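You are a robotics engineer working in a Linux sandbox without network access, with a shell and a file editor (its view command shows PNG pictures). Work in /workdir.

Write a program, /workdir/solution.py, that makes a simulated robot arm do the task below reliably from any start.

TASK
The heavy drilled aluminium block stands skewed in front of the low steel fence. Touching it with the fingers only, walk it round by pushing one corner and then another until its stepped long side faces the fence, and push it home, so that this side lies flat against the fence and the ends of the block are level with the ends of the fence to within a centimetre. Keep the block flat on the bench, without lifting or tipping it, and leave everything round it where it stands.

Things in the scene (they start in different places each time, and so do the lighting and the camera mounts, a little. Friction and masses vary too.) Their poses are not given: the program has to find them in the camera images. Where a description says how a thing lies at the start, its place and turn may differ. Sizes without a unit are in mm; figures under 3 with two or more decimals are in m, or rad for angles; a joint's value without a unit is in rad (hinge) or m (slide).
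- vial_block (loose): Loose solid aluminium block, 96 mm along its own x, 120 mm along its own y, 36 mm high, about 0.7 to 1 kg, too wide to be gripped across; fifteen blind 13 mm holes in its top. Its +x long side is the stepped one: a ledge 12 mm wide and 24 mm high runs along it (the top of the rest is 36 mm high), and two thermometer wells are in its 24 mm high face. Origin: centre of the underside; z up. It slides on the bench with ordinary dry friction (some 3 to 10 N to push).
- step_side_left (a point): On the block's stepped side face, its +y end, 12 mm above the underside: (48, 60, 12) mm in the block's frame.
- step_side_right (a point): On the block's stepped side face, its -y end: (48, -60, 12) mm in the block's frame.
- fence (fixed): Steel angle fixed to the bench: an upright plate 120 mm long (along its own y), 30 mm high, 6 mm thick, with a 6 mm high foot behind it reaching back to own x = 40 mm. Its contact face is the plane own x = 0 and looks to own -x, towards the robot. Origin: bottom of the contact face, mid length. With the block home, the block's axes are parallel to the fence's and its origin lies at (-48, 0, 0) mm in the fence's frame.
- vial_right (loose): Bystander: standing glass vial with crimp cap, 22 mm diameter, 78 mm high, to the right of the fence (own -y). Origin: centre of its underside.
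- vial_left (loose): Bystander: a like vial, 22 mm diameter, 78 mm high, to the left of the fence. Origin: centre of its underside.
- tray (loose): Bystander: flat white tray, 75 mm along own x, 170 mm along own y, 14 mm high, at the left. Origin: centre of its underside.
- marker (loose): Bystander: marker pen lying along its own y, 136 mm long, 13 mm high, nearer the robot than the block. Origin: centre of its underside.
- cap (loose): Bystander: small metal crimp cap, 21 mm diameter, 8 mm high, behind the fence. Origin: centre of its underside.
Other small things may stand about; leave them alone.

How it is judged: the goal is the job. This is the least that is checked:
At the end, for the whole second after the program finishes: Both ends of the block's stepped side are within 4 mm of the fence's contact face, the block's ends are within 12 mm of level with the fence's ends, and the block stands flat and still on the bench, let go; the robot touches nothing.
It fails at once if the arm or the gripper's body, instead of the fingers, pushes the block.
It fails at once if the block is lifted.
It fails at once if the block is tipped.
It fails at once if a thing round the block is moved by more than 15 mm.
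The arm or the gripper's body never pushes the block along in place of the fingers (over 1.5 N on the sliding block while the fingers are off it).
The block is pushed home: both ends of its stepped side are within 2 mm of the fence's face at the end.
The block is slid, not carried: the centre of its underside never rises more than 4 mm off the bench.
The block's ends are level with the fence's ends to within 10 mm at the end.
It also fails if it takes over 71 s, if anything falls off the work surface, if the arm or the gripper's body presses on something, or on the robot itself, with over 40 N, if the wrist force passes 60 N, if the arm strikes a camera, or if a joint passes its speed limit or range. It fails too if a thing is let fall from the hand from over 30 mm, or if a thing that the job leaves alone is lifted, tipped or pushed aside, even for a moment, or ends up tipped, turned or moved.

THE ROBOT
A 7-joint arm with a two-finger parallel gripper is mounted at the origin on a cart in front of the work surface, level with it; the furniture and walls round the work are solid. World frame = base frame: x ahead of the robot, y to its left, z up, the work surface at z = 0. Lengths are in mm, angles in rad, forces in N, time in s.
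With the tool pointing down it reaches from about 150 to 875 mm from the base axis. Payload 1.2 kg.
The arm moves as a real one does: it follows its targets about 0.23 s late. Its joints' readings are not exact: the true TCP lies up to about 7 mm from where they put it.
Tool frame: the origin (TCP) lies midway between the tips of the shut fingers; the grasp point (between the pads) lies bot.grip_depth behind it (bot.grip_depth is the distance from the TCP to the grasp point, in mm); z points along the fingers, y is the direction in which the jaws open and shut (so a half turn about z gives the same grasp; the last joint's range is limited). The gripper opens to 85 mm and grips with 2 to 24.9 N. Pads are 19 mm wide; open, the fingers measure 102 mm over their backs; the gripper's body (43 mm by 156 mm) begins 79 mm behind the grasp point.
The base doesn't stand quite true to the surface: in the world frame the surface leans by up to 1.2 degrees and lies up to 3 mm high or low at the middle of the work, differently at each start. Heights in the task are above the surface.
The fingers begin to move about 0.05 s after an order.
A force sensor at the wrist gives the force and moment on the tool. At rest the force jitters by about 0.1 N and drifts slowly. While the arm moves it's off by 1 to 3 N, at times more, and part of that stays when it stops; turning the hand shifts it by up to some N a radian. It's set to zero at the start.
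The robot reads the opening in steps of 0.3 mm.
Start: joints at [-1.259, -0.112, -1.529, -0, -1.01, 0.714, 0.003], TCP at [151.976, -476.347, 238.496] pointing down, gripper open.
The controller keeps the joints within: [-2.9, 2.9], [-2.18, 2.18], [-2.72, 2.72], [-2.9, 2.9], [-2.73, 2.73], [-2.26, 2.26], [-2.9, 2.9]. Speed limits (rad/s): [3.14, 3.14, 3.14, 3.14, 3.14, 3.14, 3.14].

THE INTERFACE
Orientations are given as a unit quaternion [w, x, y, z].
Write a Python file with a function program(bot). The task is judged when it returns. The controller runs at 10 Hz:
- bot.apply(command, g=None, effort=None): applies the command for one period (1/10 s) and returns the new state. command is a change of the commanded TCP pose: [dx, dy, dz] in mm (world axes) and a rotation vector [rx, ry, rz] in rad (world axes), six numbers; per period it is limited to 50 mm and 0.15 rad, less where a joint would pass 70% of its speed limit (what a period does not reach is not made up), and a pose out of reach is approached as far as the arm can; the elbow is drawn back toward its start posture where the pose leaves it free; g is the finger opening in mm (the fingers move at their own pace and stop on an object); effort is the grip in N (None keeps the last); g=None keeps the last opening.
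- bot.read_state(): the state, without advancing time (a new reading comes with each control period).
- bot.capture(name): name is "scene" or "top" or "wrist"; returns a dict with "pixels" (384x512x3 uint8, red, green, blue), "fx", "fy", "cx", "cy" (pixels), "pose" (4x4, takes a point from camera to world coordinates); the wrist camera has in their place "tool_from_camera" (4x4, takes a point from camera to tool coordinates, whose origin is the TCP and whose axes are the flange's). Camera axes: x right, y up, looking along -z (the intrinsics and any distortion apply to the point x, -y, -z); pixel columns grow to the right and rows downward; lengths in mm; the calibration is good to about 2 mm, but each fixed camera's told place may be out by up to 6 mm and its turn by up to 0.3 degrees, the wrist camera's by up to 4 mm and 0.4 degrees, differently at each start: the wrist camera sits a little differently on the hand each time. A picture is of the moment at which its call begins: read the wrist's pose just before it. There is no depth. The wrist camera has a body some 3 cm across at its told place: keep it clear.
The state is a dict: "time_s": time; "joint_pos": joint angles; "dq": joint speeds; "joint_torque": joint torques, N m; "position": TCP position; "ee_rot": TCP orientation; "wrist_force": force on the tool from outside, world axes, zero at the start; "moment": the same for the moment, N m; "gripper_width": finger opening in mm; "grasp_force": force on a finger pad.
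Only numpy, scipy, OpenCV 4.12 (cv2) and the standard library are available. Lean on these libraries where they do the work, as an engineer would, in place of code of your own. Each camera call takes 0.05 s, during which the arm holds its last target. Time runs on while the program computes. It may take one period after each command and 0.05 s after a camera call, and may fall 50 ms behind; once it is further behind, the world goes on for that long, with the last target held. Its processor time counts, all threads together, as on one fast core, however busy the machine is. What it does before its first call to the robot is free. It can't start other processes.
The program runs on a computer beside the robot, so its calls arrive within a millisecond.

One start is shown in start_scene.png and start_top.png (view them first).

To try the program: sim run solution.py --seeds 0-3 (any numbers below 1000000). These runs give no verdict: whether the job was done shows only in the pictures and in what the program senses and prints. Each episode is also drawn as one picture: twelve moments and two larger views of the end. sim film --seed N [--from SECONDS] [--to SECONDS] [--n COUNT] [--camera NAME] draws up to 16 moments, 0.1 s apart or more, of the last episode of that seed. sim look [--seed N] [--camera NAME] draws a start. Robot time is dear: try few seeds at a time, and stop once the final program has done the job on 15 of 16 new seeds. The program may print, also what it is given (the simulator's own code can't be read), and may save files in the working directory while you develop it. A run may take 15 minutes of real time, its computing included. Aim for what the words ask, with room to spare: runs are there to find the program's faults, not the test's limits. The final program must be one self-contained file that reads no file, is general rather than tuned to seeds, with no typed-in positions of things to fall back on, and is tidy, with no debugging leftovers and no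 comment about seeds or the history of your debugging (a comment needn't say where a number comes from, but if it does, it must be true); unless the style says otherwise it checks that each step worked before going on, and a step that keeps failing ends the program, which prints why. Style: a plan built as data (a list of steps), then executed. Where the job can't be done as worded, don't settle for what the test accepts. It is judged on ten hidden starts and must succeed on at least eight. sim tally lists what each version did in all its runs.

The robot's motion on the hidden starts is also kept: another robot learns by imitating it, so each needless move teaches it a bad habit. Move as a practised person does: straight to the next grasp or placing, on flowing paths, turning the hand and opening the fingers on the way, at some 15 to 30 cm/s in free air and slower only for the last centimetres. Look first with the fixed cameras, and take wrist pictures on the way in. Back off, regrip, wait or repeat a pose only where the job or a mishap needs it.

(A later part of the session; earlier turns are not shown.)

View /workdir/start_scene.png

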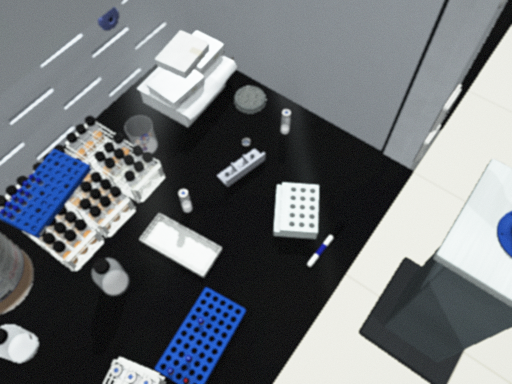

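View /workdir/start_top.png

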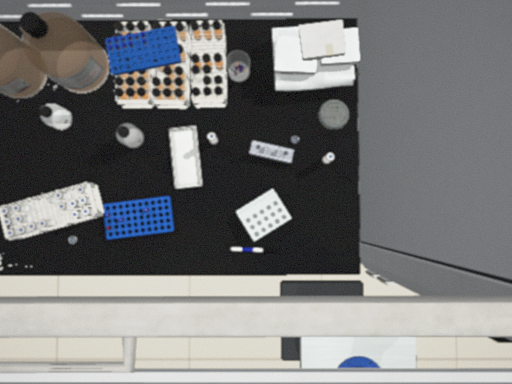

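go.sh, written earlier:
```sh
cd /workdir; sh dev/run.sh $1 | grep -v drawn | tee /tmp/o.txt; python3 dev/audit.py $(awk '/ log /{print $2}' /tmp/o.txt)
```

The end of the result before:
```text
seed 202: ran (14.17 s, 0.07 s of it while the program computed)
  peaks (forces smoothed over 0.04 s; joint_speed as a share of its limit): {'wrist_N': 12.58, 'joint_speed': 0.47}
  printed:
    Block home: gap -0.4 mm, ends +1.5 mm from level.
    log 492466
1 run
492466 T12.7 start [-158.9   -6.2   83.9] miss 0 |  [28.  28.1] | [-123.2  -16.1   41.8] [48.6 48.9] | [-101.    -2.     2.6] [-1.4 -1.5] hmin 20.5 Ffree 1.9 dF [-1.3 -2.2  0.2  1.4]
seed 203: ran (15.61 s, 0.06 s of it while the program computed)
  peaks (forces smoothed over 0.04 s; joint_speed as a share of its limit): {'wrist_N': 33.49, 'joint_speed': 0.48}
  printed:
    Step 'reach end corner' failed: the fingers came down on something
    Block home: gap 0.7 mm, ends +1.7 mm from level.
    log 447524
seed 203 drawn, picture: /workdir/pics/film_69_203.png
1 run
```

```bash
cd /workdir; md5sum solution.py; sh dev/go.sh 300-307
```

View /workdir/pics/a.png

```text
b417d17c45f6ec86817812a05b488952  solution.py
seed 300: ran (14.12 s, 0.07 s of it while the program computed)
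  peaks (forces smoothed over 0.04 s; joint_speed as a share of its limit): {'wrist_N': 12.31, 'joint_speed': 0.47}
  printed:
    Block home: gap 0.6 mm, ends -0.7 mm from level.
    log 449652
seed 301: ran (13.56 s, 0.06 s of it while the program computed)
  peaks (forces smoothed over 0.04 s; joint_speed as a share of its limit): {'wrist_N': 13.41, 'joint_speed': 0.47}
  printed:
    Block home: gap -0.9 mm, ends +1.7 mm from level.
    log 486605
seed 302: ran (14.02 s, 0.07 s of it while the program computed)
  peaks (forces smoothed over 0.04 s; joint_speed as a share of its limit): {'wrist_N': 9.98, 'joint_speed': 0.46}
  printed:
    Block home: gap 0.4 mm, ends +0.3 mm from level.
    log 457914
seed 303: ran (14.37 s, 0.07 s of it while the program computed)
  peaks (forces smoothed over 0.04 s; joint_speed as a share of its limit): {'wrist_N': 12.49, 'joint_speed': 0.47}
  printed:
    Block home: gap 0.2 mm, ends +0.8 mm from level.
    log 479888
seed 304: ran (13.62 s, 0.07 s of it while the program computed)
  peaks (forces smoothed over 0.04 s; joint_speed as a share of its limit): {'wrist_N': 12.91, 'joint_speed': 0.47}
  printed:
    Block home: gap 0.1 mm, ends +2.2 mm from level.
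    log 465107
seed 305: ran (14.05 s)
  peaks (forces smoothed over 0.04 s; joint_speed as a share of its limit): {'wrist_N': 13.48, 'joint_speed': 0.47}
  printed:
    Block home: gap 0.4 mm, ends +0.3 mm from level.
    log 462650
seed 306: ran (13.4 s)
  peaks (forces smoothed over 0.04 s; joint_speed as a share of its limit): {'wrist_N': 9.97, 'joint_speed': 0.47}
  printed:
    Block home: gap 0.6 mm, ends +0.5 mm from level.
    log 483155
seed 307: ran (13.5 s, 0.05 s of it while the program computed)
  peaks (forces smoothed over 0.04 s; joint_speed as a share of its limit): {'wrist_N': 10.65, 'joint_speed': 0.47}
  printed:
    Block home: gap 0.2 mm, ends +0.4 mm from level.
    log 503928
8 run
449652 T12.7 start [-147.8   23.7   76.4] miss 0 |  [26.1 26.2] | [-102.4   -2.3   22.1] [46.6 46.5] | [-90.5   3.2   2.5] [-1.2 -1.3] hmin 21.2 Ffree 1.9 dF [-0.6 -0.7 -0.3  1.3]
486605 T12.1 start [-143.4   15.3   45.1] miss 0 |  [27.  27.5] | [-125.7   -3.5   17.6] [47.1 47.2] | [-116.6    0.6    2.4] [-1. -1.] hmin 20.4 Ffree 2.1 dF [-0.2 -1.5 -0.3  0.8]
457914 T12.6 start [-161.4  -18.9   77.2] miss 0 |  [29.9 29.9] | [-140.5  -25.2   54.3] [48.5 48.6] | [-115.3   -3.1    3. ] [0.2 0.2] hmin 20.5 Ffree 2.8 dF [-0.6 -1.1 -0.1  3.3]
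479888 T12.9 start [-145.6  -28.6   83.8] miss 0 |  [26.5 27.3] | [-125.2  -31.5   61. ] [48.7 48.9] | [-101.1   -4.3    2.2] [-1.  -1.1] hmin 20.6 Ffree 2.4 dF [-0.9 -1.4  0.1  1.7]
465107 T12.2 start [-160.9   18.7   43.3] miss 0 |  [26.3 26.9] | [-142.7   -1.4   14.5] [47.2 47.2] | [-135.7    0.8    3.9] [-1.1 -1.1] hmin 20.0 Ffree 2.4 dF [-0.4 -2.9 -0.5  1.1]
462650 T12.6 start [-164.6    6.4   68.7] miss 0 |  [27.9 28.5] | [-135.    -9.3   31.6] [47.2 47.5] | [-117.7   -0.6    2.7] [-0.5 -0.8] hmin 20.4 Ffree 1.9 dF [-1.2 -0.3  0.1  2.2]
483155 T11.9 start [-142.5   23.9   44. ] miss 0 |  [26.3 26.8] | [-123.7    1.1   14.3] [45.1 45.1] | [-117.4    4.     4. ] [ 0.  -0.1] hmin 20.5 Ffree 2.5 dF [-0.6 -1.4 -0.2  1.4]
503928 T12.1 start [-141.6  -25.9   56.3] miss 0 |  [28.6 28.9] | [-133.1  -30.3   44.6] [48.5 48.8] | [-114.7  -13.8    3.4] [-0.   0.1] hmin 20.2 Ffree 2.7 dF [ 0.2 -0.5  0.2  1.6]
```

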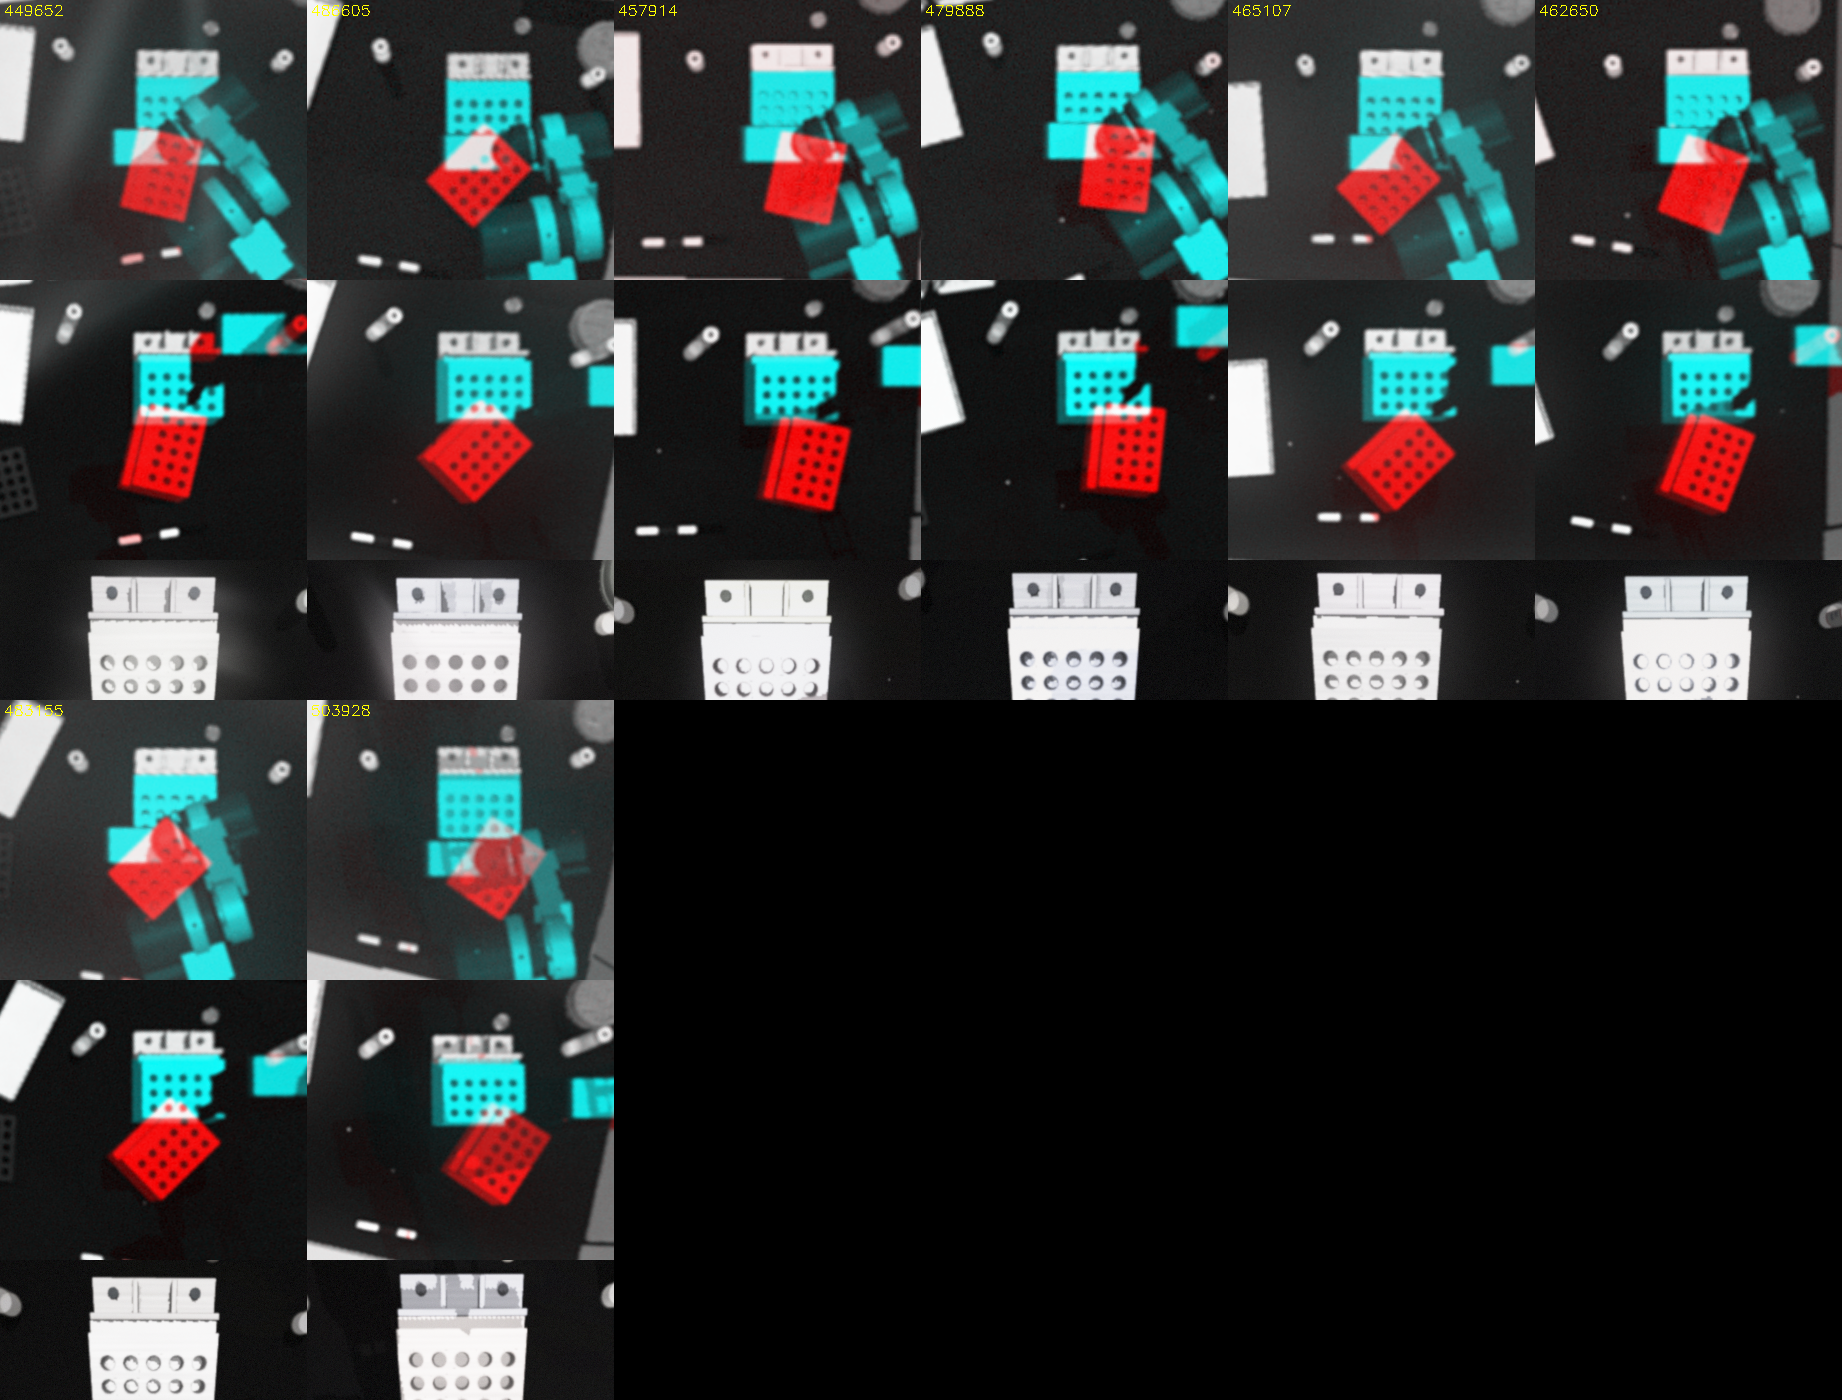

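```bash
cd /workdir; sh dev/go.sh 308-314; sim run solution.py --seeds 315; md5sum solution.py; cp $(ls -t pics/film_*_315.png | head -1) pics/last.png
```

View /workdir/pics/a.png

View /workdir/pics/last.png

```text
seed 308: ran (14.45 s, 0.15 s of it while the program computed)
  peaks (forces smoothed over 0.04 s; joint_speed as a share of its limit): {'wrist_N': 8.98, 'joint_speed': 0.47}
  printed:
    Block home: gap 0.8 mm, ends -0.5 mm from level.
    log 448433
seed 309: ran (14.05 s)
  peaks (forces smoothed over 0.04 s; joint_speed as a share of its limit): {'wrist_N': 12.3, 'joint_speed': 0.46}
  printed:
    Block home: gap -0.0 mm, ends -0.0 mm from level.
    log 492983
seed 310: ran (13.94 s, 0.09 s of it while the program computed)
  peaks (forces smoothed over 0.04 s; joint_speed as a share of its limit): {'wrist_N': 11.44, 'joint_speed': 0.48}
  printed:
    Block home: gap -0.2 mm, ends +0.5 mm from level.
    log 469079
seed 311: ran (13.62 s, 0.07 s of it while the program computed)
  peaks (forces smoothed over 0.04 s; joint_speed as a share of its limit): {'wrist_N': 10.14, 'joint_speed': 0.47}
  printed:
    Block home: gap 0.7 mm, ends +0.6 mm from level.
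    log 468222
seed 312: ran (14.16 s, 0.06 s of it while the program computed)
  peaks (forces smoothed over 0.04 s; joint_speed as a share of its limit): {'wrist_N': 10.62, 'joint_speed': 0.48}
  printed:
    Block home: gap 0.1 mm, ends +1.5 mm from level.
    log 474625
seed 313: ran (13.97 s, 0.07 s of it while the program computed)
  peaks (forces smoothed over 0.04 s; joint_speed as a share of its limit): {'wrist_N': 11.31, 'joint_speed': 0.47}
  printed:
    Block home: gap 0.9 mm, ends -0.9 mm from level.
    log 430277
seed 314: ran (14.12 s, 0.07 s of it while the program computed)
  peaks (forces smoothed over 0.04 s; joint_speed as a share of its limit): {'wrist_N': 11.04, 'joint_speed': 0.47}
  printed:
    Block home: gap 0.5 mm, ends +1.9 mm from level.
    log 445744
7 run
448433 T13.0 start [-160.6  -30.3   80.5] miss 0 |  [28.4 28.5] | [-145.7  -32.7   62.7] [47.9 48. ] | [-119.9   -5.1    2.8] [0.5 0.4] hmin 20.8 Ffree 1.8 dF [-1.   0.4  0.1  3.4]
492983 T12.6 start [-150.6   27.2   83.8] miss 0 |  [28.8 29.7] | [-98.1  -2.6  18.5] [46.7 47.2] | [-88.3   1.4   2.9] [-0.8 -0.9] hmin 20.3 Ffree 2.5 dF [-0.6 -0.6 -0.4  1.5]
469079 T12.5 start [-159.7  -17.8   76.3] miss 0 |  [26.6 27.2] | [-138.6  -24.2   51.4] [48.3 48.7] | [-114.2   -4.7    2.5] [1.7 1.8] hmin 20.5 Ffree 2.3 dF [-1.1 -1.5  0.2  0.9]
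468222 T12.2 start [-163.3   21.4   46.3] miss 0 |  [28.5 28.6] | [-143.9   -2.3   14.6] [47.1 47.1] | [-136.    -0.5    4.1] [1.2 1.3] hmin 20.2 Ffree 1.8 dF [-0.2 -0.9 -0.3  2.1]
474625 T12.7 start [-151.9  -18.    72.3] miss 0 |  [26.9 27.2] | [-134.   -23.9   52.5] [48.  48.6] | [-110.5   -2.9    2.5] [1.1 1.1] hmin 20.8 Ffree 2.2 dF [-0.6 -1.9  0.   0.6]
430277 T12.5 start [-151.8  -11.5   76.1] miss 0 |  [27.9 28.2] | [-128.2  -19.5   47.3] [48.4 48.3] | [-103.7   -2.1    2.9] [0.8 0.7] hmin 20.6 Ffree 2.5 dF [-1.2  0.3 -0.2  3.4]
445744 T12.7 start [-163.2  -19.7   57.1] miss 0 |  [28.6 28.6] | [-156.   -23.7   48.6] [48.1 48.2] | [-133.6   -4.4    2.7] [-1.7 -1.7] hmin 20.8 Ffree 2.3 dF [-0.8 -2.   0.4  3.5]
seed 315: ran (13.93 s, 0.08 s of it while the program computed)
  peaks (forces smoothed over 0.04 s; joint_speed as a share of its limit): {'wrist_N': 10.63, 'joint_speed': 0.47}
  printed:
    Block home: gap -0.3 mm, ends +0.1 mm from level.
seed 315 drawn, picture: /workdir/pics/film_85_315.png
1 run
b417d17c45f6ec86817812a05b488952  solution.py
```

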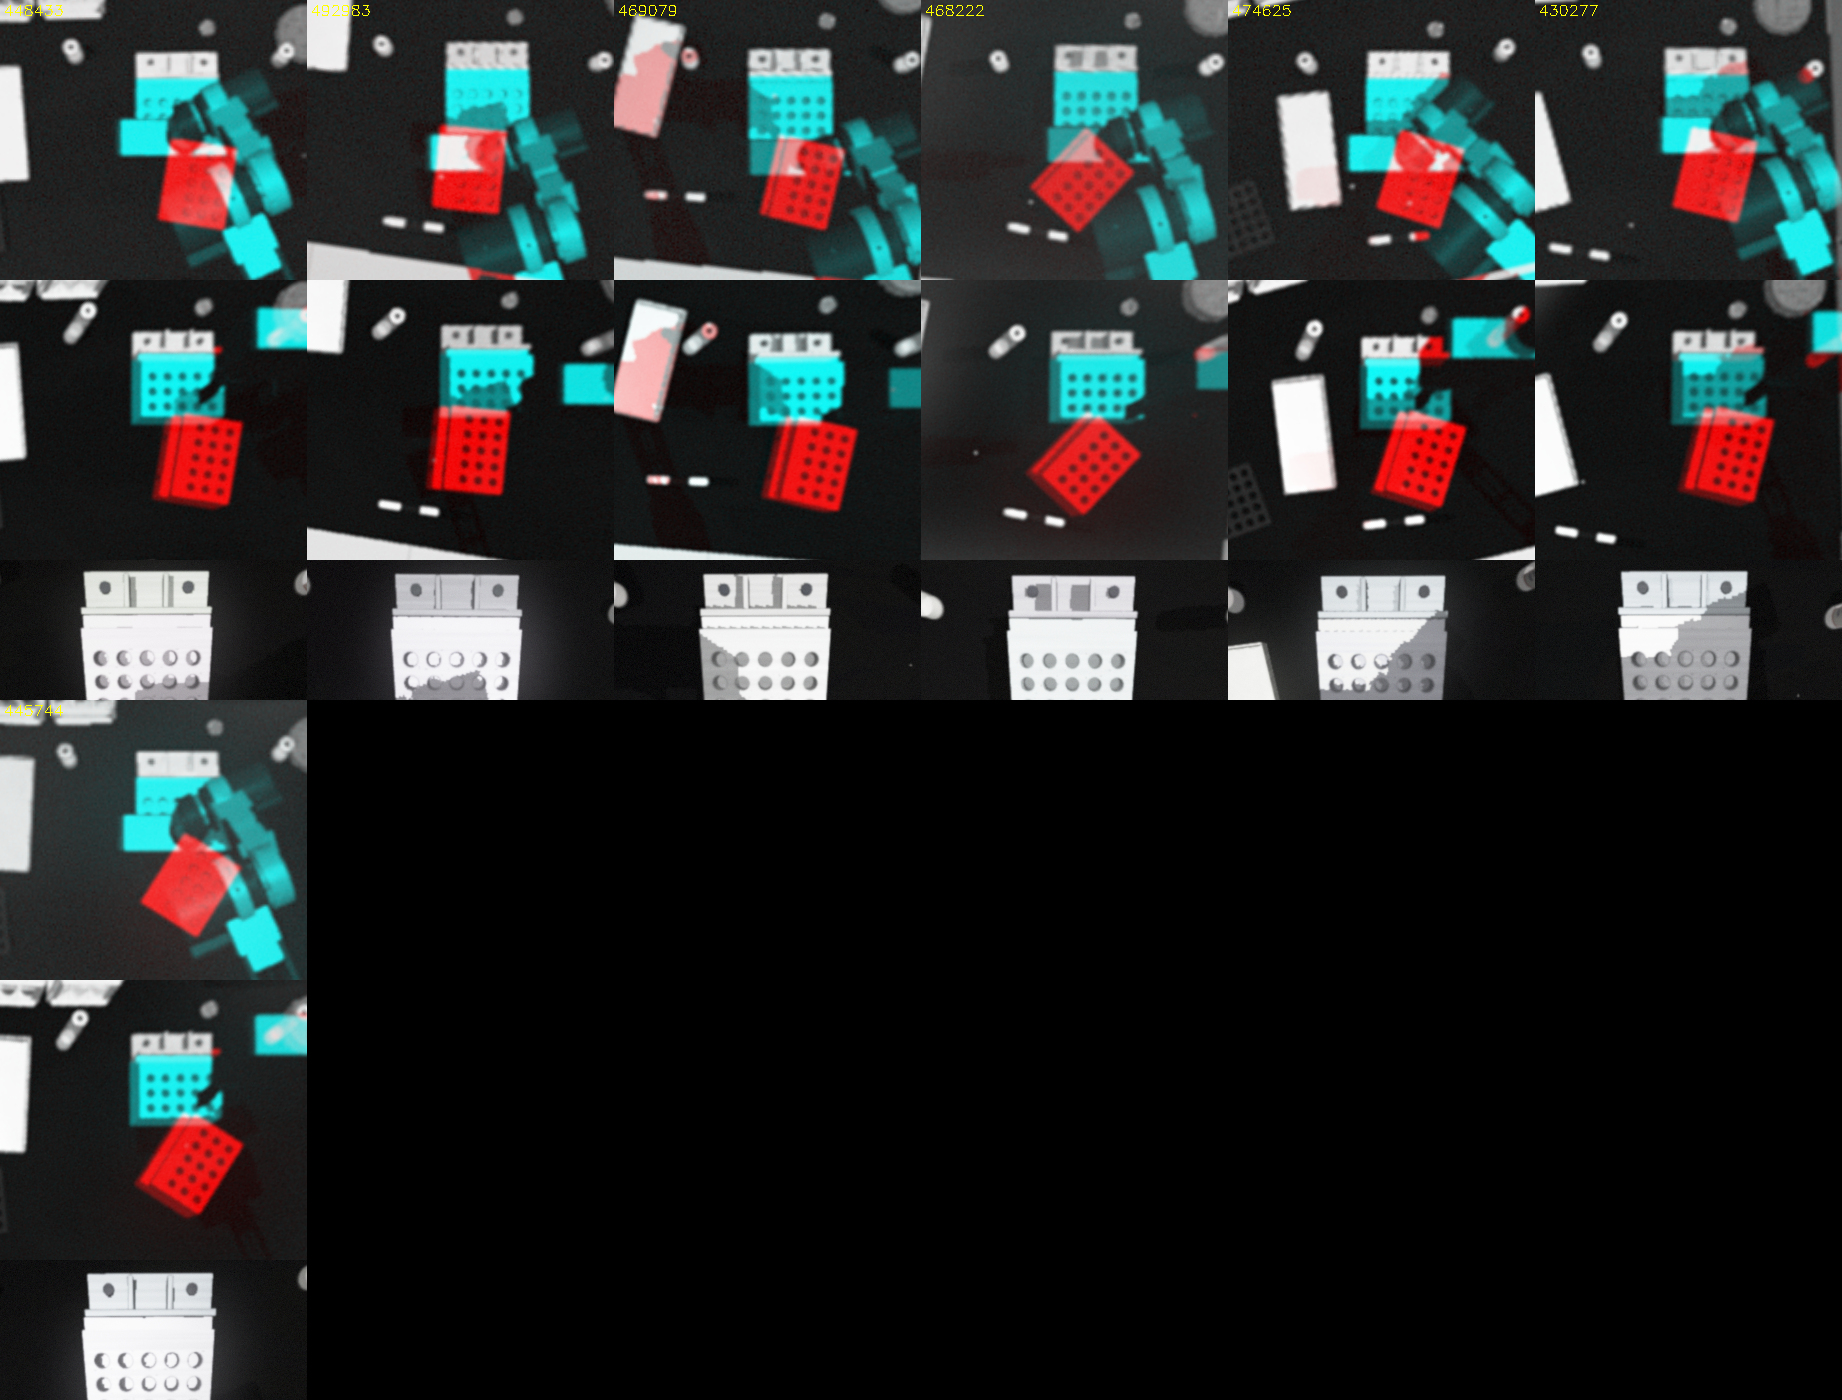

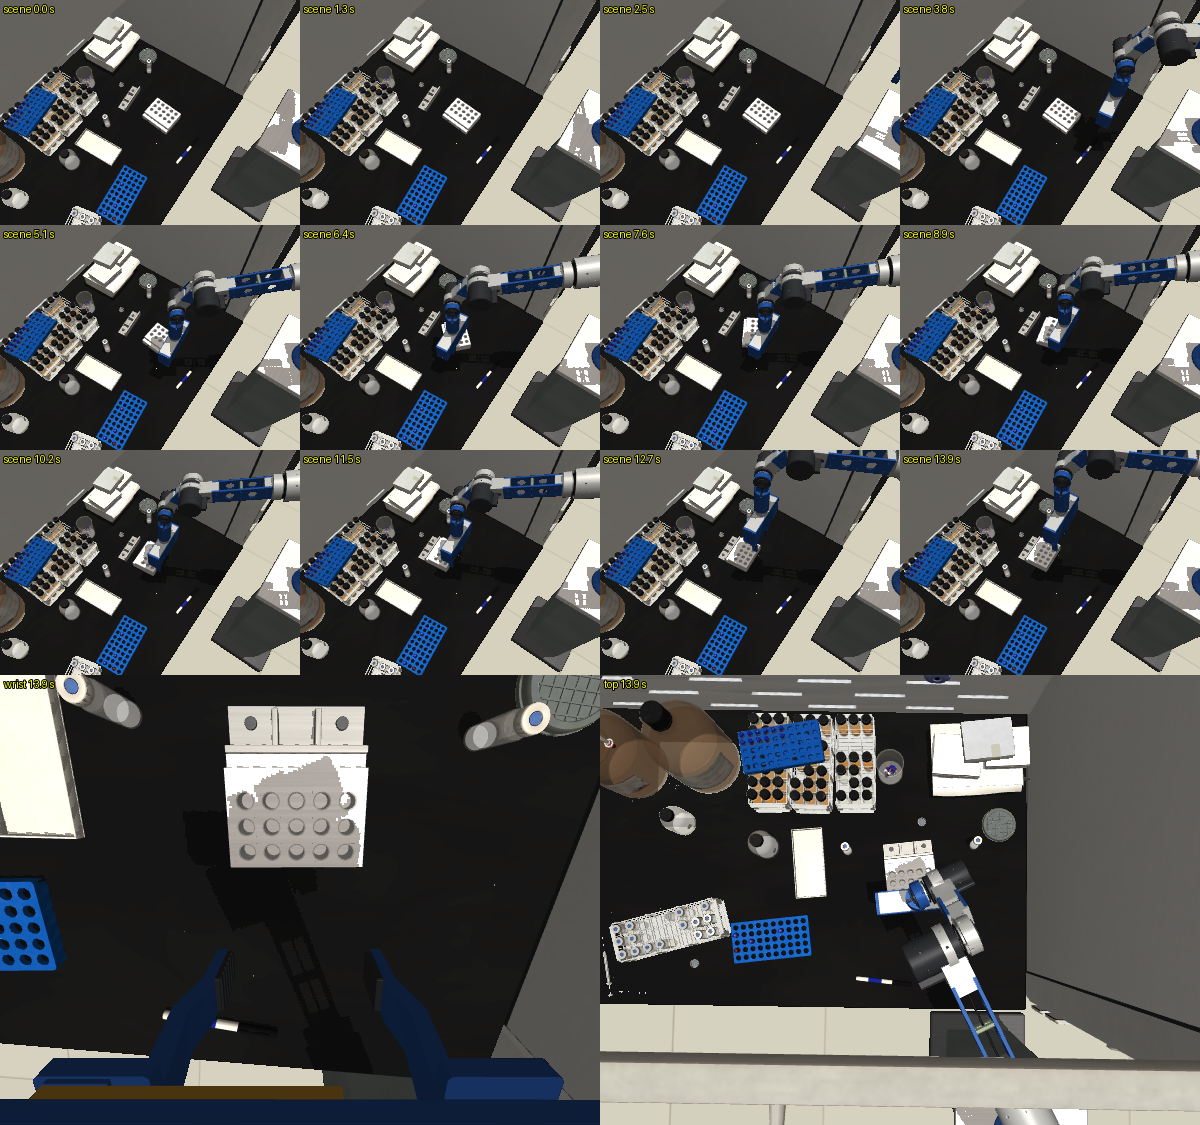

